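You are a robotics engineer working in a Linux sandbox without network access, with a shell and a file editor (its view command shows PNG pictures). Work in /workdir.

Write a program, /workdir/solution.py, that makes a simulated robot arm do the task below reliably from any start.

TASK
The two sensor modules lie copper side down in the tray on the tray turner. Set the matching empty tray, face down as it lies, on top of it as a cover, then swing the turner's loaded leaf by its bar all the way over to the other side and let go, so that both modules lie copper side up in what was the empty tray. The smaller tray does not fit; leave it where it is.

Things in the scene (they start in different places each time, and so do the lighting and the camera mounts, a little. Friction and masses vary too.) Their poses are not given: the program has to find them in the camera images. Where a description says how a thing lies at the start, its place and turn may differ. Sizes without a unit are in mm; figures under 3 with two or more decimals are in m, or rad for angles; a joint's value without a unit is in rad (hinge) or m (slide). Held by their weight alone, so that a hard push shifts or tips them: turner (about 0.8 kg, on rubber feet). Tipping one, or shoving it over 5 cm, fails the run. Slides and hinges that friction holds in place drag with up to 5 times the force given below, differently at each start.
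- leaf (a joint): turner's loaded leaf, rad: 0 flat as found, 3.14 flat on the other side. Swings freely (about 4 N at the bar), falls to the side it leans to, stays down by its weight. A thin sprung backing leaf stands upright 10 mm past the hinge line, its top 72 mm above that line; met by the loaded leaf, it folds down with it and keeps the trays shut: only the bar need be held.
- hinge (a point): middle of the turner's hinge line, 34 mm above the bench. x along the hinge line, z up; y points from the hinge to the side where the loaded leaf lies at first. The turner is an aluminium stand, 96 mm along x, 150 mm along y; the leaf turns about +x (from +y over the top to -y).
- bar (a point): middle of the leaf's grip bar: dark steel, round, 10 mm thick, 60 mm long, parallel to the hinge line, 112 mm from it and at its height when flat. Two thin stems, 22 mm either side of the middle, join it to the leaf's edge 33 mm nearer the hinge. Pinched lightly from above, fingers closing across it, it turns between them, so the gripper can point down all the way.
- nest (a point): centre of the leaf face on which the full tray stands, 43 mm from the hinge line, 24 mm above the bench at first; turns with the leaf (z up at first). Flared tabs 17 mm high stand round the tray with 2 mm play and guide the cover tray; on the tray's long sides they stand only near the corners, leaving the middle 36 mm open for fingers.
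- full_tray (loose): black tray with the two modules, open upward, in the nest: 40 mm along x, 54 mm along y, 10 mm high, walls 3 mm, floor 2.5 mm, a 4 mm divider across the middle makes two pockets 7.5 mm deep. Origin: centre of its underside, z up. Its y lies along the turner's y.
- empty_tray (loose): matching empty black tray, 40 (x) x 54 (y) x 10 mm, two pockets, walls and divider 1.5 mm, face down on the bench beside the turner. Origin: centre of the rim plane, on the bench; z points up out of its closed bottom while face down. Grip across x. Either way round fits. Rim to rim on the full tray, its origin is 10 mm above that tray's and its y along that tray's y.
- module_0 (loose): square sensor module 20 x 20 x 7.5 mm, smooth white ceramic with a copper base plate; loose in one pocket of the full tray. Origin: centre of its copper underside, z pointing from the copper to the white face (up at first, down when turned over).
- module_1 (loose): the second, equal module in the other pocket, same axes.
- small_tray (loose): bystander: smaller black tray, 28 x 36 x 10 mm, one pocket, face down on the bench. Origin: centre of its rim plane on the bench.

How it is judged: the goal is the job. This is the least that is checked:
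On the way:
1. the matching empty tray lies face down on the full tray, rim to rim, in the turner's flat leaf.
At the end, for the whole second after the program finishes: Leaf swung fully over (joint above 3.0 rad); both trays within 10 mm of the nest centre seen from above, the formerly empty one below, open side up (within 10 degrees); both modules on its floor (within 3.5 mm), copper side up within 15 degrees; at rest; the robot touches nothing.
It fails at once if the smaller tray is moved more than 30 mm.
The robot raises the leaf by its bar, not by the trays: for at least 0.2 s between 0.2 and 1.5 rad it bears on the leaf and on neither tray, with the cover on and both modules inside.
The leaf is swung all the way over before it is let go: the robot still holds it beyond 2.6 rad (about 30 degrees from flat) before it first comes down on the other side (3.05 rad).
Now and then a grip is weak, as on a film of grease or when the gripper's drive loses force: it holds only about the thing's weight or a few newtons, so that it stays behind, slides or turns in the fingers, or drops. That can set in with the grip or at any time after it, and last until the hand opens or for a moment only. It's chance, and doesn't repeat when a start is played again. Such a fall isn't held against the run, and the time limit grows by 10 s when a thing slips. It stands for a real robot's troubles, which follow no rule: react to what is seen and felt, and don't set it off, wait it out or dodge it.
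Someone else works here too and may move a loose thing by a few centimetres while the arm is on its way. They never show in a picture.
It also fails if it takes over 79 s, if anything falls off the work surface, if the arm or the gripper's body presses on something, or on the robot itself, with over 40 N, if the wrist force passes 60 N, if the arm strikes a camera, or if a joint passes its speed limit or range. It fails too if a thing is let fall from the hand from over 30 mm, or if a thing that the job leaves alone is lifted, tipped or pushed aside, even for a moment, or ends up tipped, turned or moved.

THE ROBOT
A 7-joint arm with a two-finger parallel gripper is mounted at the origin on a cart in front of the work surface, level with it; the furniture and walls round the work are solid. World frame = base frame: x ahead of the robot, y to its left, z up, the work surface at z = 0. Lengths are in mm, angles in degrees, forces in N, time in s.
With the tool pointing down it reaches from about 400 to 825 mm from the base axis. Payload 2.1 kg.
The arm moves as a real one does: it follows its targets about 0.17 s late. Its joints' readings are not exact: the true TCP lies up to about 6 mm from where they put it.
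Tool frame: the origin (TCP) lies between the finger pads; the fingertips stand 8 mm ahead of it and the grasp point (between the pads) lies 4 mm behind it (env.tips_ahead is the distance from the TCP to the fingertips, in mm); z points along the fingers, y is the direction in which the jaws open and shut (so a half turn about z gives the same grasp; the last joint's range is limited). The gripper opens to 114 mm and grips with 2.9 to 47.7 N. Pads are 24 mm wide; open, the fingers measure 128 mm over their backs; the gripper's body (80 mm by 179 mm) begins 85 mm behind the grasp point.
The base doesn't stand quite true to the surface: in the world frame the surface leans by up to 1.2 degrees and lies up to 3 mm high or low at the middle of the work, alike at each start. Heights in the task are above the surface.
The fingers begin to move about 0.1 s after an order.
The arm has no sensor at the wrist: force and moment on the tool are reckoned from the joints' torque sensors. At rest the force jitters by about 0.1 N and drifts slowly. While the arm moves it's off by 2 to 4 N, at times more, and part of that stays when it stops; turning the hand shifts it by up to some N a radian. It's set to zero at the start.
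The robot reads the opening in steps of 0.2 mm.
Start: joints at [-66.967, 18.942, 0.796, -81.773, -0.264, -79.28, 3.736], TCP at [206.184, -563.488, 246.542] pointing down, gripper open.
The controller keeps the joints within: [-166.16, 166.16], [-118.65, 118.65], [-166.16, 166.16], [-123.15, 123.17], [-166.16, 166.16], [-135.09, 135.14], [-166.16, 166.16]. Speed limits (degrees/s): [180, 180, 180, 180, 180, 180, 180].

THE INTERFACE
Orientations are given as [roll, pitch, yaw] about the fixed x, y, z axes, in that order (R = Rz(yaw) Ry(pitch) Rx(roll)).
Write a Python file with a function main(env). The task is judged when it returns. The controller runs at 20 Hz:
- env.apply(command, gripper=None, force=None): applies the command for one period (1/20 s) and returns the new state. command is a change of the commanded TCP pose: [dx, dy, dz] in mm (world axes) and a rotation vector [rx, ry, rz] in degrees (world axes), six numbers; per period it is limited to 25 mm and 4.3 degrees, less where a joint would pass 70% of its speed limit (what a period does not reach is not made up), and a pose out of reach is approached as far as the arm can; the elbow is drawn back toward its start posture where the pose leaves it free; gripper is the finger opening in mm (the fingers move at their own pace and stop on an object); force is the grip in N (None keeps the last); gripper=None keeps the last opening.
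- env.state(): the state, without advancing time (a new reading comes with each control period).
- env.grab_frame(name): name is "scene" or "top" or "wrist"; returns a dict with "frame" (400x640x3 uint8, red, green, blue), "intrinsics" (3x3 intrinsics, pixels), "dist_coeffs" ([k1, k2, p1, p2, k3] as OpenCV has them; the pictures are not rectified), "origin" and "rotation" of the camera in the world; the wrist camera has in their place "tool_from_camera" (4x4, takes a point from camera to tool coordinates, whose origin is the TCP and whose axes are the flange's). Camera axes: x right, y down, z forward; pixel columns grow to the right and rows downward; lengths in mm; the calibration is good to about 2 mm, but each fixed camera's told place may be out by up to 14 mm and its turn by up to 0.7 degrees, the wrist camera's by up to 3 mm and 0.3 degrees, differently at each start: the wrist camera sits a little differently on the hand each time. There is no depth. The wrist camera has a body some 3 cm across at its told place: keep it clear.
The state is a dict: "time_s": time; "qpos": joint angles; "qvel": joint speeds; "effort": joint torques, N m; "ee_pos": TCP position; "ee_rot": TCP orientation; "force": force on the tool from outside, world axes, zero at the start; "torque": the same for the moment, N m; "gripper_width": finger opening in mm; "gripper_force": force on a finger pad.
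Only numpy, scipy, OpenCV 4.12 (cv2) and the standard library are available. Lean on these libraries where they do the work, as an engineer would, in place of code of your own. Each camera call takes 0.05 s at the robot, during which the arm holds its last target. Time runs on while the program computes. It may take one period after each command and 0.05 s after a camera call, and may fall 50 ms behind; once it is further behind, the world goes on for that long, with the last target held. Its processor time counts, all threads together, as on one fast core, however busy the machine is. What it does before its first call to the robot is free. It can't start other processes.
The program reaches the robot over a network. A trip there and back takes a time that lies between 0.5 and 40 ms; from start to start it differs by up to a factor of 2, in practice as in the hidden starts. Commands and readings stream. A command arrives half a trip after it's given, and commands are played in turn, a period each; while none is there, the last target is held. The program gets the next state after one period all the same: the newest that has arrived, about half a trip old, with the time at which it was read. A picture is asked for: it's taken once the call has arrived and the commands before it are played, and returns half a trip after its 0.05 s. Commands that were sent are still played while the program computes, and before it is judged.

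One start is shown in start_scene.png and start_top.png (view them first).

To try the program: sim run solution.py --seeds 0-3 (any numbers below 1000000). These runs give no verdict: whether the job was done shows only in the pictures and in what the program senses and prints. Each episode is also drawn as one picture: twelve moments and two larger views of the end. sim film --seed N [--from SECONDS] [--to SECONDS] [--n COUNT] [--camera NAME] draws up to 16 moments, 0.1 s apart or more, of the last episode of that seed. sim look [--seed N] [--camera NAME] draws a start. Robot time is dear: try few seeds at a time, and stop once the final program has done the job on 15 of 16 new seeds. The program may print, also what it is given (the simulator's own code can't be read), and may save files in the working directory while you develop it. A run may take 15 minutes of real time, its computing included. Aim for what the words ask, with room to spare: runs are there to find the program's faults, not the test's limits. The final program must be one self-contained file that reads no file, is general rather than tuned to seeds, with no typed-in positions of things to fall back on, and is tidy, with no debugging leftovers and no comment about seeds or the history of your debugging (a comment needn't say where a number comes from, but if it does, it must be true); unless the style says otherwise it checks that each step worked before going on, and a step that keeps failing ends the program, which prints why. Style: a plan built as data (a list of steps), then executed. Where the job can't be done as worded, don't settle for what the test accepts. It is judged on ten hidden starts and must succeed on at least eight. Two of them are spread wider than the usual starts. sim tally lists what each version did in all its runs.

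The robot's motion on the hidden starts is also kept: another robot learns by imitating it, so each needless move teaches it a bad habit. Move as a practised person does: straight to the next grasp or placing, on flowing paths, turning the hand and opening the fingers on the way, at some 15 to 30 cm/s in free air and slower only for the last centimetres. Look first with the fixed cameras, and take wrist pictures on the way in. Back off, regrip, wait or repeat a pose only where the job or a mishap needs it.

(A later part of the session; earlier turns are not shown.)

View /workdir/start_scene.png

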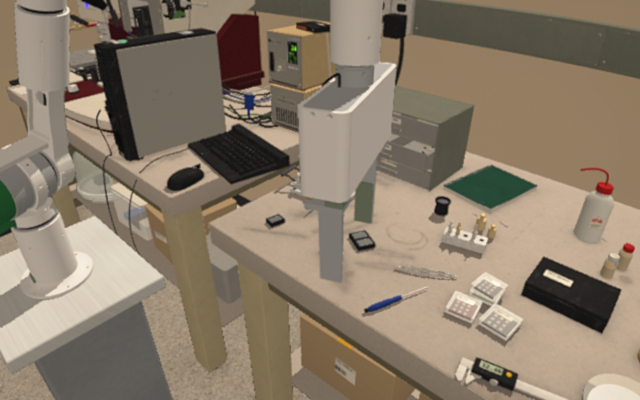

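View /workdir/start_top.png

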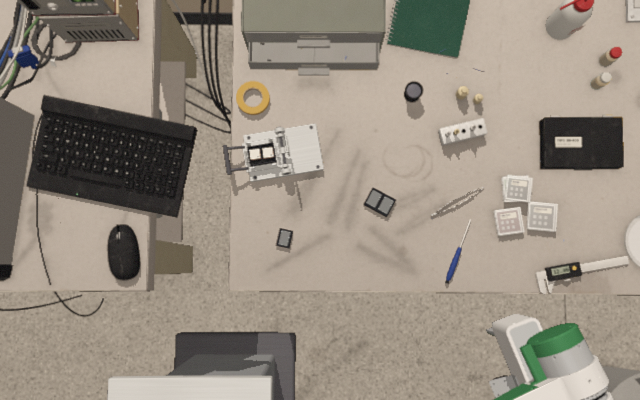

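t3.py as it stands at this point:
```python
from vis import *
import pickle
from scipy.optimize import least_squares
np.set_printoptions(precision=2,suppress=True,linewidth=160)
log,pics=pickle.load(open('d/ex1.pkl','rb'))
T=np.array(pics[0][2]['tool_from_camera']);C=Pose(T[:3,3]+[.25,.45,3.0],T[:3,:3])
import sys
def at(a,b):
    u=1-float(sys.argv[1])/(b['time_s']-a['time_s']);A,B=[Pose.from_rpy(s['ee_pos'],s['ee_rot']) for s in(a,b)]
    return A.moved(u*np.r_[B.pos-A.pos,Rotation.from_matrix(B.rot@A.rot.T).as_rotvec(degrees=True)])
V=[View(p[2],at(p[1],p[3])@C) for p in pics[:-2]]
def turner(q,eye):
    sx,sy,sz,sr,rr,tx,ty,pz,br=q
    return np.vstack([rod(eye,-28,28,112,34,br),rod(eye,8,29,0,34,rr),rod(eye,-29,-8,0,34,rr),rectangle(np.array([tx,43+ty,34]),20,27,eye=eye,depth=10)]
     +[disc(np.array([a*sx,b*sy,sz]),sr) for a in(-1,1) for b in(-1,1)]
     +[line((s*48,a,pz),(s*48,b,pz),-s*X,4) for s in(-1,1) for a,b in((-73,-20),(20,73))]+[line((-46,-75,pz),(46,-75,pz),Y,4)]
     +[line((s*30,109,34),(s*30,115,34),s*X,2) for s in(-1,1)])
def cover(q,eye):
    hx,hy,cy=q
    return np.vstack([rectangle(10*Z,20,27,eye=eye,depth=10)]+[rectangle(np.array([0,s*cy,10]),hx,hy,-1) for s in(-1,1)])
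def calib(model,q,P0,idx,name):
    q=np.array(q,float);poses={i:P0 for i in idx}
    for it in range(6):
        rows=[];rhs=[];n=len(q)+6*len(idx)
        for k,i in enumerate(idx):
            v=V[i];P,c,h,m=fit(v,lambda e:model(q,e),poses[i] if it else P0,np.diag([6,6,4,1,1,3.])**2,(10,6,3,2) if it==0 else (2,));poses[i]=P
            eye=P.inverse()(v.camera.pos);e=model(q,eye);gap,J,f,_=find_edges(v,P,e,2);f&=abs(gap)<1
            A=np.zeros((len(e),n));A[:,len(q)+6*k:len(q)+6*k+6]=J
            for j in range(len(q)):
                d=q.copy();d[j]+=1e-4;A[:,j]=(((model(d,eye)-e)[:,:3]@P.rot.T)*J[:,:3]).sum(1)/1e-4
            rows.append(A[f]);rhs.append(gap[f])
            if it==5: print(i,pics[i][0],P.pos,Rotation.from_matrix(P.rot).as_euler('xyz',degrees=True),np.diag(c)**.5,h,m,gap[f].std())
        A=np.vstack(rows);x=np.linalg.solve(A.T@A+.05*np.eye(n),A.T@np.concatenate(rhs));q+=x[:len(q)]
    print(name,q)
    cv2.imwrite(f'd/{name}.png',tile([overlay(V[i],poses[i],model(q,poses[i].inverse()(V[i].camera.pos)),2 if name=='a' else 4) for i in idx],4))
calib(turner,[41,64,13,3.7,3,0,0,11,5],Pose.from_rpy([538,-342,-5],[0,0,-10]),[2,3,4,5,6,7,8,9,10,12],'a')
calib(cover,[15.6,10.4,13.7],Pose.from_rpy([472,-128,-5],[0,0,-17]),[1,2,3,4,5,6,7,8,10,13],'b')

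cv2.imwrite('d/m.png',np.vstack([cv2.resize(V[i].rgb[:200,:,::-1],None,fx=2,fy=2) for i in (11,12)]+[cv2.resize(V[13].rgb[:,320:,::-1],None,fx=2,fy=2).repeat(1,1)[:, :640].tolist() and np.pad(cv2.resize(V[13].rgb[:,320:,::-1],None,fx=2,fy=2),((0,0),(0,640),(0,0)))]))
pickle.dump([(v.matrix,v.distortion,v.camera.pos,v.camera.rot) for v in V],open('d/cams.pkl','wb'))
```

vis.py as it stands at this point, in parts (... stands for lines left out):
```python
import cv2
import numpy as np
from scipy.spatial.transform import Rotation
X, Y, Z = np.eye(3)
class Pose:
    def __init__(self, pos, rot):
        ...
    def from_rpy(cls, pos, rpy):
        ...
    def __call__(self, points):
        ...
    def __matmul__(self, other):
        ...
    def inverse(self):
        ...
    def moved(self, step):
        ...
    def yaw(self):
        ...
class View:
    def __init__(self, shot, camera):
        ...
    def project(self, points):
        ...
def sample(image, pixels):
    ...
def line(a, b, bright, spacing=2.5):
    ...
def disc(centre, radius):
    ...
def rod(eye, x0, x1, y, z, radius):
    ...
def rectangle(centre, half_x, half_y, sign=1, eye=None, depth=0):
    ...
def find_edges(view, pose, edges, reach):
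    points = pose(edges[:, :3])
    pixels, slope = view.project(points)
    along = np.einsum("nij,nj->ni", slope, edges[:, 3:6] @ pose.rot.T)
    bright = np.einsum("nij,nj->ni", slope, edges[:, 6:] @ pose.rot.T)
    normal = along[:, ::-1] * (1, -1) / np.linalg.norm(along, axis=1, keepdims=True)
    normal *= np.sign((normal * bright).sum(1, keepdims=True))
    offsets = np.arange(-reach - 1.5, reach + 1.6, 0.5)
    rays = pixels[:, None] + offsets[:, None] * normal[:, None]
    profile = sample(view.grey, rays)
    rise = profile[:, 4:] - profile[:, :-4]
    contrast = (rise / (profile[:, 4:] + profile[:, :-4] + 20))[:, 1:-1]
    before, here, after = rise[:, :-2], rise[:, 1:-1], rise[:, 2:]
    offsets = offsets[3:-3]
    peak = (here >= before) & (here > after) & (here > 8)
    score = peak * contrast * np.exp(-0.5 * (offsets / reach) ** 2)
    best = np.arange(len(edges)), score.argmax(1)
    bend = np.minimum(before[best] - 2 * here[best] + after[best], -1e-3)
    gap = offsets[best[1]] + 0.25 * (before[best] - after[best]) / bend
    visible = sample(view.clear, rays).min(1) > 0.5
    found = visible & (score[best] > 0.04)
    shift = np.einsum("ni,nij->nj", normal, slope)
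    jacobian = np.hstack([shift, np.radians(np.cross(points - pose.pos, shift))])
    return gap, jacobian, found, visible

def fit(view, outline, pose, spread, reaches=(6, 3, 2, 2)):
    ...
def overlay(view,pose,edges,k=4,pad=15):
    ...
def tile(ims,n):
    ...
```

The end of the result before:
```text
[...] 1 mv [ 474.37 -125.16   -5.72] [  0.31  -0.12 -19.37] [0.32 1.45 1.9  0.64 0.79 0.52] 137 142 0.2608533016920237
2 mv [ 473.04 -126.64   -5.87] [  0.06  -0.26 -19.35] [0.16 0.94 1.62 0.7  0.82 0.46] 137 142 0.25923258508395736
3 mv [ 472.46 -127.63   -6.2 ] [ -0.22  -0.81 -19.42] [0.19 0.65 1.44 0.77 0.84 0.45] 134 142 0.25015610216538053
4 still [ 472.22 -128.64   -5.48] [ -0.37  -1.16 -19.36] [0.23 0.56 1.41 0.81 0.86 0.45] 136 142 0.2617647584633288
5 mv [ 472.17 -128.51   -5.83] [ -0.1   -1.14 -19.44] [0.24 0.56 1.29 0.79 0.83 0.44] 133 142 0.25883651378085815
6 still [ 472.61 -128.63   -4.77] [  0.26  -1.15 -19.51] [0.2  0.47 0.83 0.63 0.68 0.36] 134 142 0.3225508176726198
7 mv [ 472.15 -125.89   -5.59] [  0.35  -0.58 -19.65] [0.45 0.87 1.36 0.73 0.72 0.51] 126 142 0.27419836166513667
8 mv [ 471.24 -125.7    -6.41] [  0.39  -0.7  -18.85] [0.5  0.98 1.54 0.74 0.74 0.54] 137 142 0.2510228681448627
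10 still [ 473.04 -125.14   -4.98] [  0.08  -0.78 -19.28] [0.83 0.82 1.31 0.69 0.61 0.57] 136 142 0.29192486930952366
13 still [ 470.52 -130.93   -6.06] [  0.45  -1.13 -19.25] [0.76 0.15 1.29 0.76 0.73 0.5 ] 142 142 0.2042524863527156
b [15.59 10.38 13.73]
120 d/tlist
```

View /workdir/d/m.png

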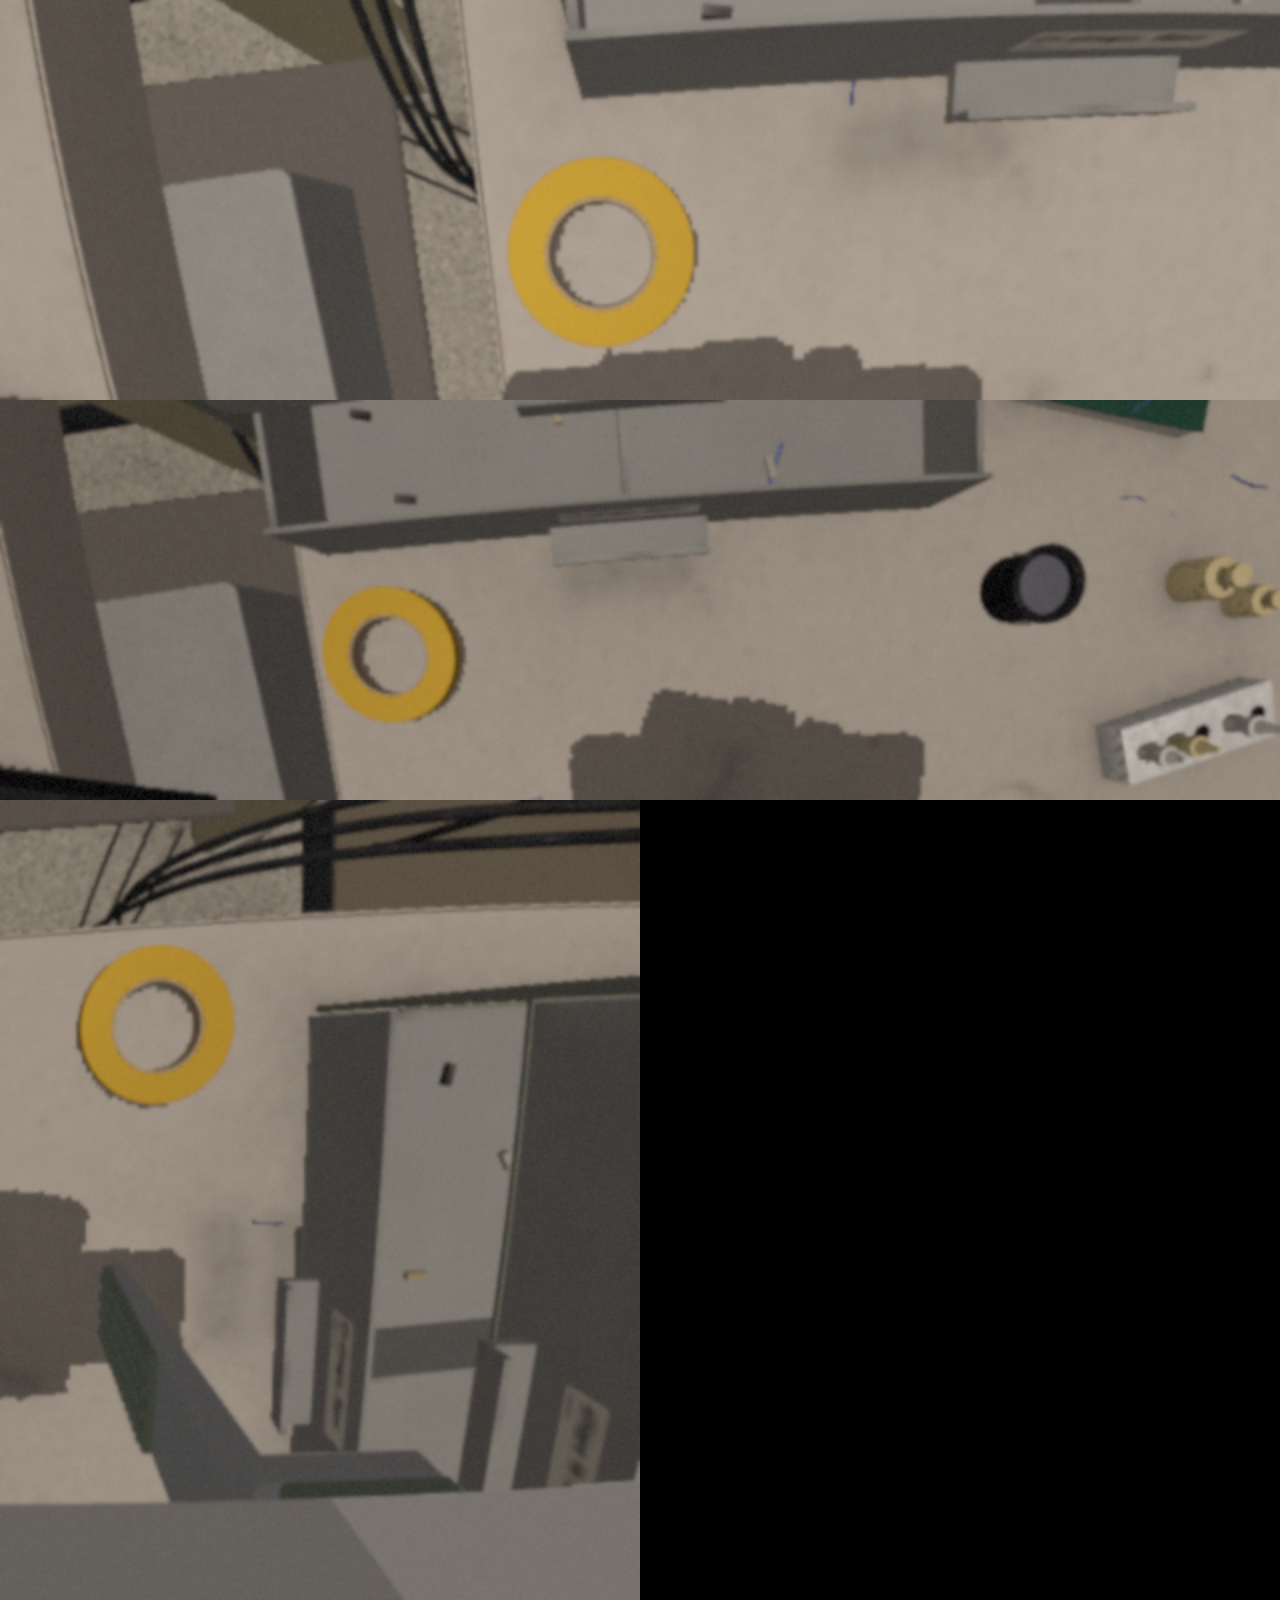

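```bash
cd /workdir; python3 - <<'E'
import pickle,cv2,numpy as np
c=pickle.load(open('d/cams.pkl','rb'))
def tri(obs):
    A=np.zeros((3,3));b=np.zeros(3)
    for i,uv in obs:
        K,D,o,R=c[i];n=cv2.undistortPoints(np.array([[uv]],float),K,D)[0,0];d=R@np.r_[n,1];d/=np.linalg.norm(d);M=np.eye(3)-np.outer(d,d);A+=M;b+=M@o
    return np.linalg.solve(A,b).round()
print('drawer',tri([(11,(283,21)),(12,(132,66)),(13,(515,106))]),'handle',tri([(11,(473,61)),(12,(276,82)),(13,(459,240))]))
print('handle2',tri([(12,(259,7)),(13,(560,271))]))
E
cat > solution.py <<'E'
"""Cover the full tray on the tray turner, then swing the loaded leaf over by its bar.

The top camera gives first places, the wrist camera refines them on the way in by
fitting edge models. The job is the list PLAN at the end of the file.
Units: mm, degrees, N, s. Frames of things lie on the surface they stand on, z up.
"""
from collections import namedtuple
from itertools import product

import cv2
import numpy as np
from scipy.spatial.transform import Rotation

cv2.setNumThreads(1)
X, Y, Z = np.eye(3)

# Turner frame: on the bench under the middle of the hinge line.
HINGE_HEIGHT = 34.0
BAR_RADIUS = 112.0
BAR_THICKNESS = 10.0
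SEAT = np.array([0.0, 43.0, 34.0])      # middle of the full tray's rim
TURNER_TOP = 46.0                       # highest part but for the backing leaf
BACKING_Y, BACKING_HALF_WIDTH, BACKING_TOP = -10.0, 24.0, 106.0
TRAY_WIDTH, TRAY_LENGTH, TRAY_HEIGHT = 40.0, 54.0, 10.0

# Hand
COVER_OPENING, COVER_FORCE = 54.0, 12.0
COVER_TIP_HEIGHT = 3.0                  # fingertips above the cover's rim
BAR_OPENING, BAR_FORCE = 30.0, 14.0
BAR_DEPTH = 18.0                        # fingertips below the bar's axis
BUMP_FORCE = 9.0

# Motion
PERIOD = 0.05
ARM_LAG = 0.17
EXPOSURE_AGE = 0.054                    # a picture is this much older than the next reading
SPEED, TURN_SPEED, ACCELERATION = 280.0, 72.0, 600.0
WRIST_RANGE = 150.0
REACH_CENTRE, REACH_HALF_SIZE = (580.0, -150.0), (280.0, 520.0)
TRIES = 4


class StepFailed(Exception):
    """A step did not work; the message says why."""


# ---------------------------------------------------------------- geometry

class Pose:
    """A rigid transform; calling it carries points from its frame to the parent's."""

    def __init__(self, pos=(0, 0, 0), rot=np.eye(3)):
        self.pos, self.rot = np.array(pos, float), np.array(rot, float)

    @classmethod
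    def from_rpy(cls, pos, rpy):
        return cls(pos, Rotation.from_euler("xyz", rpy, degrees=True).as_matrix())

    def __call__(self, points):
        return np.asarray(points, float) @ self.rot.T + self.pos

    def __matmul__(self, other):
        return Pose(self(other.pos), self.rot @ other.rot)

    def inverse(self):
        return Pose(-self.pos @ self.rot, self.rot.T)

    def moved(self, step):
        """Shifted by step[:3] and turned about its origin by the rotation vector step[3:]."""
        turn = Rotation.from_rotvec(step[3:], degrees=True).as_matrix()
        return Pose(self.pos + step[:3], turn @ self.rot)

    def step_to(self, other):
        turn = Rotation.from_matrix(other.rot @ self.rot.T).as_rotvec(degrees=True)
        return np.r_[other.pos - self.pos, turn]

    def levelled(self, up_to=180.0):
        """The same pose without its tilt, if that is no more than up_to."""
        return Pose.from_rpy(self.pos, (0, 0, self.yaw)) if self.tilt <= up_to else self

    @property
    def yaw(self):
        return np.degrees(np.arctan2(self.rot[1, 0], self.rot[0, 0]))

    @property
    def tilt(self):
        return np.degrees(np.arccos(np.clip(self.rot[2, 2], -1, 1)))


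def wrap(angle, period=360.0):
    return (angle + period / 2) % period - period / 2


def upright(pos, yaw):
    return Pose.from_rpy(pos, (0, 0, yaw))


def spread(shift, height, tilt, turn):
    """Covariance of a pose from standard deviations."""
    return np.diag(np.square([shift, shift, height, tilt, tilt, turn], dtype=float))


def box_corners(xs, ys, zs):
    return np.array(list(product(xs, ys, zs)), float)


# ---------------------------------------------------------------- edge models
# An outline gives, for an eye point in the thing's frame, one row per edge point:
# its place, the direction along the edge, and the direction toward the brighter side.

def line(start, end, bright, spacing=2.5):
    start, end = np.array(start, float), np.array(end, float)
    length = np.linalg.norm(end - start)
    count = max(2, round(length / spacing))
    points = start + np.outer((np.arange(count) + 0.5) / count, end - start)
    return np.hstack([points, np.tile(np.r_[(end - start) / length, bright], (count, 1))])


def dark_disc(centre, radius):
    angles = np.arange(8) * np.pi / 4
    out = np.c_[np.cos(angles), np.sin(angles), np.zeros(8)]
    return np.hstack([centre + radius * out, np.cross(Z, out), out])


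def dark_rod(eye, x_from, x_to, y, z, radius):
    side = np.cross(X, eye - (0, y, z))
    side /= np.linalg.norm(side)
    return np.vstack([line((x_from, y, z) + radius * out, (x_to, y, z) + radius * out, out)
                      for out in (side, -side)])


def rectangle_sides(half_x, half_y):
    """Outward direction, middle and half of each side, the corners left out."""
    for sign in (-1, 1):
        yield sign * X, sign * half_x * X, (half_y - 1.5) * Y
        yield sign * Y, sign * half_y * Y, (half_x - 1.5) * X


def tray_outline(eye, top=TRAY_HEIGHT * Z):
    """Silhouette of a black tray whose top face is centred on `top`."""
    edges = []
    for out, middle, half in rectangle_sides(TRAY_WIDTH / 2, TRAY_LENGTH / 2):
        middle = top + middle
        if (eye - middle) @ out > 0:
            middle = middle - TRAY_HEIGHT * Z
        edges.append(line(middle - half, middle + half, out))
    return np.vstack(edges)


COVER_PANELS = np.vstack([line((0, y, TRAY_HEIGHT) + middle - half, (0, y, TRAY_HEIGHT) + middle + half, -out)
                          for y in (-13.7, 13.7) for out, middle, half in rectangle_sides(15.6, 10.4)])
STAND_EDGES = np.vstack(
    [dark_disc((x, y, 13.5), 3.75) for x, y in product((-41.3, 41.3), (-64.1, 64.1))]
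    + [line((48 * s, y, 11.2), (48 * s, y + 53, 11.2), -s * X, 4) for s, y in product((-1, 1), (-73, 20))]
    + [line((-46, -75, 11.2), (46, -75, 11.2), Y, 4)])


def cover_outline(eye):
    """The face-down tray: black, with a grey panel over each pocket."""
    return np.vstack([tray_outline(eye), COVER_PANELS])


def stand_outline(eye):
    """What of the turner does not swing: base plate, screws and hinge pin."""
    return np.vstack([STAND_EDGES] + [dark_rod(eye, x, x + 21, 0, HINGE_HEIGHT, 3) for x in (-29, 8)])


def bar_outline(eye, y=BAR_RADIUS):
    return dark_rod(eye, -28, 28, y, HINGE_HEIGHT, BAR_THICKNESS / 2)


def bare_turner_outline(eye):
    return np.vstack([stand_outline(eye), bar_outline(eye)])


def turner_outline(eye):
    return np.vstack([bare_turner_outline(eye), tray_outline(eye, SEAT)])


def pad_outline(width, tips):
    """Tip edge and far edge of both finger pads, in the tool frame."""
    return np.vstack([edge for y in (-width / 2, width / 2) for edge in (
        line((-10, y, tips), (10, y, tips), Z, 1.5),
        line((-12, y, tips - 2), (-12, y, tips - 38), -X, 1.5))])


# ---------------------------------------------------------------- vision

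class Fit(namedtuple("Fit", "pose spread hits visible")):
    """A fitted pose, its covariance, and how many of the visible edge points agree."""

    @property
    def support(self):
        return self.hits / max(self.visible, 50)

    @property
    def good(self):
        return self.support > 0.62


def sample(image, pixels):
    return cv2.remap(image, pixels.astype(np.float32), None, cv2.INTER_LINEAR)


class View:
    """A one-channel picture with the pose of its camera."""

    def __init__(self, shot, camera, grey=None):
        if grey is None:
            grey = cv2.cvtColor(shot["frame"], cv2.COLOR_RGB2GRAY)
        self.grey = grey.astype(np.float32)
        self.matrix = np.array(shot["intrinsics"], float)
        self.distortion = np.array(shot["dist_coeffs"], float)
        self.camera = camera
        self.clear = np.pad(np.ones(np.subtract(grey.shape, 4), np.float32), 2)

    def project(self, points):
        """Pixels of the points and their derivatives by the points."""
        local = self.camera.inverse()(points)
        pixels, slope = cv2.projectPoints(local, np.zeros(3), np.zeros(3), self.matrix, self.distortion)
        return pixels[:, 0], slope[:, 3:6].reshape(-1, 2, 3) @ self.camera.rot.T

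    def hide(self, corners):
        """Ignore what lies behind a convex body."""
        hull = cv2.convexHull(np.rint(self.project(corners)[0]).astype(np.int32))
        cv2.fillConvexPoly(self.clear, hull, 0)

    def find_edges(self, pose, edges, reach):
        """Pixel distances from model edges to picture edges, and their derivatives by the pose."""
        points = pose(edges[:, :3])
        pixels, slope = self.project(points)
        along = np.einsum("nij,nj->ni", slope, edges[:, 3:6] @ pose.rot.T)
        bright = np.einsum("nij,nj->ni", slope, edges[:, 6:] @ pose.rot.T)
        normal = along[:, ::-1] * (1, -1) / np.linalg.norm(along, axis=1, keepdims=True)
        normal *= np.sign((normal * bright).sum(1, keepdims=True))
        offsets = np.arange(-reach - 1.5, reach + 1.6, 0.5)
        rays = pixels[:, None] + offsets[:, None] * normal[:, None]
        profile = sample(self.grey, rays)
        rise = profile[:, 4:] - profile[:, :-4]
        contrast = (rise / (profile[:, 4:] + profile[:, :-4] + 20))[:, 1:-1]
        before, here, after = rise[:, :-2], rise[:, 1:-1], rise[:, 2:]
        offsets = offsets[3:-3]
        peaks = (here >= before) & (here > after) & (here > 6)
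        score = peaks * contrast * np.exp(-0.5 * (offsets / reach) ** 2)
        best = np.arange(len(edges)), score.argmax(1)
        bend = np.minimum(before[best] - 2 * here[best] + after[best], -1e-3)
        gaps = offsets[best[1]] + 0.25 * (before[best] - after[best]) / bend
        visible = sample(self.clear, rays).min(1) > 0.5
        found = visible & (score[best] > 0.04)
        shift = np.einsum("ni,nij->nj", normal, slope)
        jacobian = np.hstack([shift, np.radians(np.cross(points - pose.pos, shift))])
        return gaps[found], jacobian[found], visible.sum()

    def fit(self, outline, guess, doubt, reaches=(6, 3, 2, 2)):
        """Robust Gauss-Newton fit of an outline, with the guess and its covariance as prior."""
        prior, pose, total = np.linalg.inv(doubt), guess, np.zeros(6)
        edges = outline(guess.inverse()(self.camera.pos))
        for reach in reaches:
            gaps, jacobian, visible = self.find_edges(pose, edges, reach)
            step = np.zeros(6)
            for width in np.geomspace(reach, reach / 4, 5):
                weight = (1 + ((gaps - jacobian @ step) / width) ** 2) ** -2
                information = prior + jacobian.T @ (weight[:, None] * jacobian)
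                step = np.linalg.solve(information, jacobian.T @ (weight * gaps) - prior @ total)
            total += step
            pose = guess.moved(total)
        hits = np.sum(np.abs(gaps - jacobian @ step) < 0.9)
        return Fit(pose, np.linalg.inv(information), hits, visible)

    def edge_field(self, corner, cell, size):
        """Edge directions of the picture laid flat on the level plane through `corner`."""
        to_camera = self.camera.rot.T @ np.c_[cell * X, cell * Y, corner - self.camera.pos]
        maps = cv2.initUndistortRectifyMap(self.matrix, self.distortion, np.linalg.inv(to_camera),
                                           np.eye(3), size, cv2.CV_32FC1)
        flat = cv2.remap(np.log(cv2.GaussianBlur(self.grey, (0, 0), 0.7) + 20), *maps, cv2.INTER_LINEAR)
        clear = cv2.erode(cv2.remap(self.clear, *maps, cv2.INTER_NEAREST), None)
        field = np.dstack([cv2.Sobel(flat, -1, 1, 0), cv2.Sobel(flat, -1, 0, 1)])
        return field * (clear / (np.linalg.norm(field, axis=2) + 0.6))[..., None]

    def search(self, outline, centre, half_size, yaws, doubt, cell=2.0, candidates=4):
        """Best fit of an outline anywhere in a level window, among the given turns."""
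        edges = outline(upright(centre, np.median(yaws)).inverse()(self.camera.pos))
        height = edges[:, 2].max()
        radius = int(np.hypot(edges[:, 0], edges[:, 1]).max() / cell) + 6
        cells = np.ceil(np.divide(half_size, cell)).astype(int) + np.zeros(2, int)
        corner = centre + np.r_[-cell * (cells + radius), height]
        field = self.edge_field(corner, cell, tuple(2 * (cells + radius) + 1))
        eye, scores = self.camera.pos - centre, []
        for yaw in yaws:
            turn = upright((0, 0, 0), yaw)
            edges = outline(turn.inverse()(eye))
            points = turn(edges[:, :3])
            points = eye + (points - eye) * (eye[2] - height) / (eye[2] - points[:, 2:])
            column, row = np.clip(np.rint(points[:, :2] / cell).astype(int) + radius, 0, 2 * radius).T
            template = np.zeros((2 * radius + 1, 2 * radius + 1, 2), np.float32)
            np.add.at(template, (row, column), turn(edges[:, 6:])[:, :2])
            scores.append(cv2.matchTemplate(field, template, cv2.TM_CCORR))
        scores = np.array(scores)
        best, fits = scores.max(0), []
        for _ in range(candidates):
            row, column = np.unravel_index(best.argmax(), best.shape)
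            place = centre + np.r_[cell * ((column, row) - cells), 0]
            fits.append(self.fit(outline, upright(place, yaws[scores[:, row, column].argmax()]), doubt))
            cv2.circle(best, (int(column), int(row)), 4, 0, -1)
        return max(fits, key=lambda fit: fit.support * np.sqrt(fit.visible))


class Thing:
    """Running estimate of a thing's pose."""

    def __init__(self, pose, doubt):
        self.pose, self.doubt = pose, doubt

    def track(self, view, outline, yaw_offsets, window):
        """Refine the pose from a wrist view, searching round it if it is not there."""
        doubt = self.doubt + spread(3, 0.8, 0.2, 1.5)
        fit = view.fit(outline, self.pose, doubt)
        if fit.support < 0.75 and fit.visible > 40:
            other = view.search(outline, self.pose.pos, window, self.pose.yaw + yaw_offsets,
                                doubt + spread(10, 0, 0, 10), candidates=2)
            fit = max(fit, other, key=lambda fit: fit.support)
        if fit.good:
            self.pose, self.doubt = fit.pose, fit.spread
        return fit.good


# ---------------------------------------------------------------- motion
# The hand's goal is a vector [x, y, z, roll, pitch, yaw], roll and pitch zero with the
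# fingers straight down. Its path is a sum of overlapping smooth strokes.

DOWN = Pose.from_rpy((0, 0, 0), (180, 0, 0))
VERTICAL = np.array([0.0, 0.0, 1.0, 0.0, 0.0, 0.0])
RAMP = 0.4                              # share of a stroke spent speeding up, and slowing down


def ease(phase):
    """Progress from 0 to 1, the speed rising and falling along cosine ramps."""
    def covered(u):
        ramp = np.minimum(u, RAMP)
        return ((ramp - RAMP / np.pi * np.sin(np.pi * ramp / RAMP)) / 2 + u - ramp) / (1 - RAMP)
    phase = np.clip(phase, 0, 1)
    return np.where(phase < 0.5, covered(phase), 1 - covered(1 - phase))


def stroke_time(change):
    distance, angle = np.linalg.norm(change[:3]), np.linalg.norm(change[3:])
    cruise = max(distance / SPEED, angle / TURN_SPEED) / (1 - RAMP)
    return max(cruise, np.sqrt(distance / ACCELERATION / (RAMP * (1 - RAMP))), 0.35)


class Stroke(namedtuple("Stroke", "start duration shape")):
    """Adds shape(progress) to the hand's goal."""

    @classmethod
    def straight(cls, start, change, duration=None, bow=np.zeros(6)):
        return cls(start, duration or stroke_time(change),
                   lambda s: np.multiply.outer(s, change) + np.multiply.outer(4 * s * (1 - s), bow))

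    @property
    def end(self):
        return self.start + self.duration

    def at(self, time):
        return self.shape(ease((time - self.start) / self.duration))


def hand_pose(goal):
    return Pose.from_rpy(goal[:3], goal[3:]) @ DOWN


def tool_pose(state):
    return Pose.from_rpy(state["ee_pos"], state["ee_rot"])


class Arm:
    """Plays strokes, trims the servo's standing error and takes wrist pictures."""

    def __init__(self, env):
        self.env, self.tips = env, env.tips_ahead
        self.state = env.state()
        self.command = tool_pose(self.state)
        self.origin = np.r_[self.command.pos, 0, 0, self.command.yaw]
        self.strokes, self.time = [], 0.0
        self.trim, self.trimming = np.zeros(3), True
        self.opening, self.grip_force = None, None
        self.forces = [np.array(self.state["force"])]
        self.pad_fit = Fit(Pose(), spread(2.5, 2.5, 0.01, 0.01), 0, 0)

    @property
    def tool(self):
        return tool_pose(self.state)

    @property
    def width(self):
        return self.state["gripper_width"]

    @property
    def goal(self):
        return self.at(np.inf)

    @property
    def end(self):
        return max([self.time] + [stroke.end for stroke in self.strokes])

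    def at(self, time):
        return self.origin + sum(stroke.at(time) for stroke in self.strokes)

    def force(self, periods=3):
        return np.mean(self.forces[-periods:], axis=0)

    def goal_for(self, tool):
        """Goal vector of a tool pose, its yaw counted from the middle of the wrist's range."""
        roll, pitch, yaw = Rotation.from_matrix((tool @ DOWN).rot).as_euler("xyz", degrees=True)
        bearing = np.degrees(np.arctan2(tool.pos[1], tool.pos[0]))
        return np.r_[tool.pos, roll, pitch, bearing + wrap(yaw - bearing)]

    def add(self, stroke):
        self.strokes.append(stroke)
        return stroke

    def move(self, change, duration=None, delay=0.0):
        return self.add(Stroke.straight(self.time + delay, change, duration))

    def halt(self, time=None):
        """Drop the rest of the path; the hand stays where the path is at the given time."""
        self.origin, self.strokes = self.at(self.time if time is None else time), []

    def fingers(self, opening, force=None):
        self.opening, self.grip_force = opening, force

    def advance(self, state):
        self.time += min(state["time_s"] - self.state["time_s"], 3 * PERIOD)
        self.state = state

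    def tick(self, lead=0.0):
        target = hand_pose(self.at(self.time + PERIOD + lead))
        target.pos += self.trim
        step = self.command.step_to(target)
        step /= max(1.0, np.linalg.norm(step[:3]) / 24, np.linalg.norm(step[3:]) / 4.2)
        self.command = self.command.moved(step)
        self.advance(self.env.apply(step, gripper=self.opening, force=self.grip_force))
        self.forces.append(np.array(self.state["force"]))
        if self.trimming:
            expected = self.at(self.time - ARM_LAG)[:3]
            speed = np.linalg.norm(self.at(self.time)[:3] - expected) / ARM_LAG
            self.trim += 0.1 / (1 + (speed / 60) ** 2) * np.clip(expected - self.state["ee_pos"], -3, 3)
        while self.strokes and self.strokes[0].end < self.time - 1.0:
            self.origin = self.origin + self.strokes.pop(0).at(np.inf)

    def run(self, until=None, watch=None):
        """Play the path up to a time (by default until the arm has arrived), calling watch each period."""
        until = self.end + ARM_LAG if until is None else until
        while self.time < until - PERIOD / 2:
            self.tick()
            if watch:
                watch()

    def look(self):
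        """A wrist view with the hand masked out, and the tool's pose when it was taken."""
        self.tick(lead=0.04)            # makes up for the target being held during the call
        before = self.state
        shot = self.env.grab_frame("wrist")
        self.advance(self.env.state())
        share = 1 - EXPOSURE_AGE / max(self.state["time_s"] - before["time_s"], EXPOSURE_AGE)
        tool = tool_pose(before).moved(share * tool_pose(before).step_to(self.tool))
        mount = np.array(shot["tool_from_camera"])
        mount = Pose(mount[:3, 3], mount[:3, :3])
        if self.width > 50 and abs(self.width - before["gripper_width"]) < 0.3:
            self.calibrate(shot, mount)
        view = View(shot, tool @ self.pad_fit.pose.inverse() @ mount)
        half = self.width / 2
        for side in (-1, 1):
            tip = box_corners((-13, 13), (side * half, side * (half + 8)), [self.tips + 1])
            root = box_corners((-14, 14), (side * half, side * (half + 22)), [-70])
            view.hide(tool(np.vstack([tip, root])))
        view.clear[338:] = 0            # the gripper's body
        return view, tool

    def calibrate(self, shot, mount):
        """Find where the camera really sits from where it sees the green finger pads."""
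        red, green = np.moveaxis(shot["frame"][..., :2].astype(np.float32), 2, 0)
        not_green = cv2.GaussianBlur(np.maximum(4 * red - 3.4 * green + 30, 0), (0, 0), 0.8)
        edges = pad_outline(self.width, self.tips)
        first = self.pad_fit.hits == 0
        fit = View(shot, mount, not_green).fit(lambda eye: edges, self.pad_fit.pose, self.pad_fit.spread,
                                               (6, 3, 2, 2) if first else (2, 2))
        if fit.support > 0.85:
            self.pad_fit = fit


# ---------------------------------------------------------------- the job

class Job:
    """What is known of the scene, and the steps that act on it."""

    def __init__(self, env):
        self.env, self.arm = env, Arm(env)
        self.turner = self.cover = self.held = None
        self.seat = Pose(SEAT)          # of the full tray's rim in the turner's frame
        self.turner_seen = self.cover_seen = False

    # -- seeing

    def top_view(self):
        shot = self.env.grab_frame("top")
        return View(shot, Pose.from_rpy(shot["origin"], shot["rotation"]))

    def see_turner(self, view, outline=turner_outline):
        seen = self.turner.track(view, outline, np.arange(-4, 5, 4.0), 40)
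        self.turner_seen |= seen
        return seen

    def see_cover(self, view):
        seen = self.cover.track(view, cover_outline, np.arange(-90, 90, 12.0), 70)
        self.cover_seen |= seen
        return seen

    # -- paths

    def clears_turner(self, path, radius):
        """Whether fingertips, with a load of the given radius, miss the turner along the path."""
        x, y, z = (self.turner.pose.inverse()(path[:, :3]) - self.arm.tips * Z).T
        from_backing = np.hypot(np.maximum(np.abs(x) - BACKING_HALF_WIDTH, 0), y - BACKING_Y)
        from_stand = np.hypot(np.maximum(np.abs(x) - 52, 0), np.maximum(np.abs(y - 21) - 96, 0))
        blocked = (from_backing < radius) & (z < BACKING_TOP + 20) | (from_stand < radius) & (z < TURNER_TOP + 8)
        away = np.minimum(*(np.linalg.norm(path[:, :2] - end[:2], axis=1) for end in path[[0, -1]])) > 5
        return not np.any(blocked & away)

    def travel(self, goal, radius):
        """Start the quickest flowing move to the goal that clears the turner; returns its level stroke."""
        arm, now = self.arm, self.arm.time
        start = arm.goal
        change = (goal - start) * (1 - VERTICAL)
        across = np.r_[-change[1], change[0], 0, 0, 0, 0] / max(np.hypot(*change[:2]), 1)
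        highest = max(start[2], goal[2])
        over = [self.turner.pose.pos[2] + arm.tips + top for top in (TURNER_TOP + 12, BACKING_TOP + 25)]
        options = []
        for top, bow, wait, late in product({max(z, highest) for z in [highest] + over},
                                            (0, -35, 35, -70, 70, -105, 105), (0.3, 0.55, 0.8), (0.15, 0.45, 0.75)):
            rise = Stroke.straight(now, (top - start[2]) * VERTICAL)
            stretched = change + 1.2 * bow * across
            begin = now + wait * rise.duration * (top > start[2] + 1)
            level = Stroke.straight(begin, change, stroke_time(stretched), bow * across)
            drop = (goal[2] - top) * VERTICAL
            duration = max(stroke_time(drop), level.duration * (0.9 - late))
            sink = Stroke.straight(max(level.end + (late - 1) * duration, now), drop, duration)
            cost = (sink.end if top > goal[2] + 1 else level.end) + 0.002 * abs(bow) + 0.01 * top
            options.append((cost, rise, level, sink))
        options.sort(key=lambda option: option[0])
        for _, *strokes in options:
            times = np.linspace(now, max(stroke.end for stroke in strokes), 60)
            if self.clears_turner(start + sum(stroke.at(times) for stroke in strokes), radius):
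                arm.strokes += [stroke for stroke in strokes if np.any(np.abs(stroke.at(np.inf)) > 1e-6)]
                return strokes[1]
        raise StepFailed("there is no free path past the turner")

    def approach(self, aim, observe, hover, radius, looks, watch=None):
        """Travel to `hover` above aim(), steering by wrist pictures; the arm is left coming in."""
        arm = self.arm
        level = self.travel(aim() + hover * VERTICAL, radius)

        def steer():
            seen = observe()
            change = aim() + hover * VERTICAL - arm.goal
            arm.move(change, max(stroke_time(change), min(level.end - arm.time, 1.0)))
            return seen, max(np.linalg.norm(change[:3]), np.linalg.norm(change[3:]))

        arrival = arm.end
        for share in looks:
            arm.run(level.start + share * level.duration, watch)
            steer()
        for _ in range(3):
            arm.run(max(arrival - 0.15, arm.end - 0.3), watch)
            seen, correction = steer()
            if seen and correction < 5:
                return
            arrival = arm.end
        raise StepFailed("the wrist camera gets no steady sight of the target")

    def descend(self, depth, duration, watch=None):
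        """Go down; stop and give way if the hand meets something."""
        arm, resting = self.arm, self.arm.force(6)

        def feel():
            if arm.force(2)[2] - resting[2] > BUMP_FORCE:
                arm.halt(arm.time - 2 * ARM_LAG)
                raise StepFailed("the hand met something on the way down")
            if watch:
                watch()

        arm.move(-depth * VERTICAL, duration)
        arm.run(watch=feel)

    def grip(self, thickness, force):
        arm = self.arm
        arm.trimming = False
        arm.fingers(0.0, force)
        for period in range(30):
            before = arm.width
            arm.tick()
            if period > 3 and abs(arm.width - before) < 0.3:
                break
        if abs(arm.width - thickness) > 2.5:
            raise StepFailed(f"the fingers closed to {arm.width:.1f} mm instead of {thickness:.0f} mm")

    def release(self, opening):
        arm = self.arm
        arm.fingers(opening)
        for _ in range(20):
            if arm.width > opening - 8:
                break
            arm.tick()
        arm.trimming = True

    # -- steps

    def survey(self):
        """Find the turner and the matching tray in the top camera's picture."""
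        view, centre = self.top_view(), np.r_[REACH_CENTRE, 0]
        doubt = spread(10, 1, 0.3, 10)
        turner = view.search(turner_outline, centre, REACH_HALF_SIZE, np.arange(-180, 180, 5.0), doubt, 3.0)
        if turner.support < 0.5:
            raise StepFailed("the top camera does not show the turner")
        view.hide(turner.pose(box_corners((-30, 30), (0, 80), [HINGE_HEIGHT])))
        cover = view.search(cover_outline, centre, REACH_HALF_SIZE, np.arange(-90, 90, 12.0), doubt)
        if not cover.good:
            raise StepFailed("the top camera does not show the matching tray")
        self.turner = Thing(turner.pose.levelled(), spread(10, 5, 0.7, 2))
        self.cover = Thing(cover.pose.levelled(), spread(10, 5, 0.7, 3))

    def pick_cover(self):
        arm = self.arm
        seat_yaw = self.turner.pose.yaw - 90
        wanted = [(arm.goal[5] + seat_yaw) / 2]

        def aim():
            cover = self.cover.pose.levelled(4)
            goals = [arm.goal_for(cover @ upright((COVER_TIP_HEIGHT + arm.tips) * Z, turn) @ DOWN)
                     for turn in (-90, 90)]
            goal = min(goals, key=lambda goal: abs(goal[5] - wanted[0]))
            wanted[0] = goal[5]
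            return goal

        def observe():
            view, _ = arm.look()
            self.see_turner(view)
            view.hide(self.turner.pose(box_corners((-20, 20), (16, 70), [HINGE_HEIGHT])))
            seen = self.see_cover(view)
            arm.fingers(COVER_OPENING)
            return seen

        self.approach(aim, observe, 35, 60, (0.6, 0.8))
        self.descend(35, 0.9)
        self.grip(TRAY_WIDTH, COVER_FORCE)
        self.held = arm.tool.inverse() @ self.cover.pose

    def set_cover(self):
        arm = self.arm

        def aim():
            seat = (self.turner.pose @ self.seat).levelled()
            hand = (DOWN @ self.held).levelled(4)
            half_turn = 180 * (wrap(hand.yaw) < 0)
            return arm.goal_for(seat @ upright((0, 0, 0), half_turn) @ hand.inverse() @ DOWN)

        def observe():
            view, tool = arm.look()
            fit = view.fit(cover_outline, tool @ self.held, spread(2, 1, 1, 1))
            print("held", fit.support, (tool.inverse() @ fit.pose).pos, fit.pose.tilt)
            if fit.good:
                self.held = tool.inverse() @ fit.pose
            view.hide((tool @ self.held)(box_corners((-21, 21), (-28, 28), (0, TRAY_HEIGHT))))
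            return self.see_turner(view)

        def check_grip():
            if abs(arm.width - TRAY_WIDTH) > 3:
                raise StepFailed("the tray slipped out of the fingers")

        self.approach(aim, observe, 22, 44, (0.3, 0.65), check_grip)
        self.descend(22, 0.9, check_grip)
        self.release(COVER_OPENING - 2)

    def grip_bar(self):
        arm = self.arm

        def aim():
            bar = self.turner.pose((0, BAR_RADIUS, HINGE_HEIGHT))
            return arm.goal_for(upright(bar + (arm.tips - BAR_DEPTH) * Z, self.turner.pose.yaw) @ DOWN)

        def observe():
            view, _ = arm.look()
            arm.fingers(BAR_OPENING)
            seen = self.see_turner(view, bare_turner_outline)
            fit = view.fit(cover_outline, self.turner.pose @ self.seat, spread(2, 1, 1, 2))
            print("seated", fit.support, (self.turner.pose.inverse() @ fit.pose).pos, fit.pose.tilt)
            return seen

        self.approach(aim, observe, 36, 36, (0.55,))
        self.descend(36, 0.8)
        self.grip(BAR_THICKNESS, BAR_FORCE)

    def swing(self):
        arm, frame = self.arm, self.turner.pose.rot

        def arc(share):
            angle = np.radians(174) * share
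            return np.r_[frame @ (0, np.cos(angle) - 1, np.sin(angle)) * BAR_RADIUS, 0, 0, 0]

        stroke = arm.add(Stroke(arm.time, 3.6, arc))
        for share in (0.0, 0.25, 0.4, 0.5, 0.6, 0.75, 1.05):
            arm.run(stroke.start + share * stroke.duration)
            arm.look()
        self.release(BAR_OPENING)
        arm.move(50 * VERTICAL)
        arm.run()
        arm.look()


def main(env):
    job = Job(env)
    for step in (job.survey, job.pick_cover, job.set_cover, job.grip_bar, job.swing):
        print(step.__name__, job.arm.state["time_s"])
        step()
E
cat > t4.py <<'E'
from solution import *
import pickle,glob,time
np.set_printoptions(precision=1,suppress=True,linewidth=160)
o=pickle.load(open(sorted(glob.glob('d/g_*.pkl'))[0],'rb'))
class E:
    tips_ahead=8
    def state(s): return o['s']
    def grab_frame(s,n): return dict(o['top'],frame=s.im)
S=View.search;sup=[]
def srch(*a,**k):
    f=S(*a,**k);sup.append(f.support);return f
View.search=srch
rows=[];ims=[]
for fn in open('d/tlist').read().split():
    e=E();e.im=cv2.imread(fn)[...,::-1].copy();j=Job(e);t=time.process_time()
    try:j.survey()
    except StepFailed as x: print(fn,x,sup[-2:]);continue
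    t=time.process_time()-t
    T,C=j.turner.pose,j.cover.pose;rel=T.inverse()@C
    b=rel.inverse()(np.c_[np.linspace(-24,24,9),np.full(9,-10),np.zeros(9)]);m=np.hypot(np.maximum(abs(b[:,0])-90,0),np.maximum(abs(b[:,1])-40,0)).min()
    rows.append([*T.pos[:2],T.yaw,*C.pos[:2],np.hypot(*rel.pos[:2]),m,100*sup[-2],100*sup[-1],t*1000,max(T(box_corners((-40,40),(-202,202),[0]))[:,0])])
    v=j.top_view();im=e.im[...,::-1].copy()
    for P,ol in((T,turner_outline),(C,cover_outline)):
        for u in v.project(P(ol(P.inverse()(v.camera.pos))[::3,:3]))[0]: im[int(u[1]+.5),int(u[0]+.5)]=(0,0,255)
    ims.append(im[80:300,200:440])
r=np.array(rows);print(len(r));print(np.percentile(r,[0,2,10,50,90,98,100],axis=0))
from vis import tile
cv2.imwrite('d/m.png',tile(ims[:48],8))
E
python3 t4.py
```

View /workdir/d/m.png

```text
drawer [ 747. -124.  116.] handle [ 732. -216.   78.]
handle2 [ 766. -217.  138.]
/workdir/pics/look_39.png the top camera does not show the turner [np.float64(1.0), np.float64(0.4308300395256917)]
/workdir/pics/look_51.png the top camera does not show the turner [np.float64(0.9647887323943662), np.float64(0.43873517786561267)]
/workdir/pics/look_62.png the top camera does not show the turner [np.float64(0.9788732394366197), np.float64(0.4980237154150198)]
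/workdir/pics/look_69.png the top camera does not show the turner [np.float64(0.9929577464788732), np.float64(0.4901185770750988)]
/workdir/pics/look_74.png the top camera does not show the turner [np.float64(0.8802816901408451), np.float64(0.4980237154150198)]
/workdir/pics/look_81.png the top camera does not show the turner [np.float64(0.971830985915493), np.float64(0.4426877470355731)]
/workdir/pics/look_111.png the top camera does not show the turner [np.float64(1.0), np.float64(0.4505928853754941)]
/workdir/pics/look_115.png the top camera does not show the turner [np.float64(0.9859154929577465), np.float64(0.4624505928853755)]
/workdir/pics/look_117.png the top camera does not show the turner [np.float64(1.0), np.float64(0.45849802371541504)]
/workdir/pics/look_120.png the top camera does not show the turner [np.float64(1.0), np.float64(0.4782608695652174)]
/workdir/pics/look_123.png the top camera does not show the turner [np.float64(0.9647887323943662), np.float64(0.48221343873517786)]
/workdir/pics/look_132.png the top camera does not show the turner [np.float64(0.9929577464788732), np.float64(0.49407114624505927)]
/workdir/pics/look_136.png the top camera does not show the turner [np.float64(0.852112676056338), np.float64(0.4901185770750988)]
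/workdir/pics/look_139.png the top camera does not show the turner [np.float64(1.0), np.float64(0.4268774703557312)]
/workdir/pics/look_154.png the top camera does not show the turner [np.float64(0.9788732394366197), np.float64(0.4980237154150198)]
/workdir/pics/look_157.png the top camera does not show the turner [np.float64(0.9507042253521126), np.float64(0.4980237154150198)]
104
[[ 395.  -365.3  -37.8  320.  -443.6  108.8    0.    50.2   83.8  680.4  490. ]
 [ 423.6 -342.8  -29.3  329.2 -436.   110.4    9.8   50.2   86.7  684.8  506.3]
 [ 460.4 -325.3  -20.6  348.6 -392.3  126.1   26.    54.5   92.3  701.9  525.7]
 [ 541.3 -258.5   -5.4  420.5 -242.3  164.5   80.9   66.6   98.6  737.5  624. ]
 [ 603.5 -174.3   14.6  492.  -137.6  232.2  141.3   85.5  100.   764.2  696.7]
 [ 625.7 -158.7   28.3  509.3 -107.8  281.   183.1   96.4  100.   797.   728.5]
 [ 651.1 -141.9   31.9  514.7 -104.6  290.6  229.4   98.   100.   809.1  744.6]]
```

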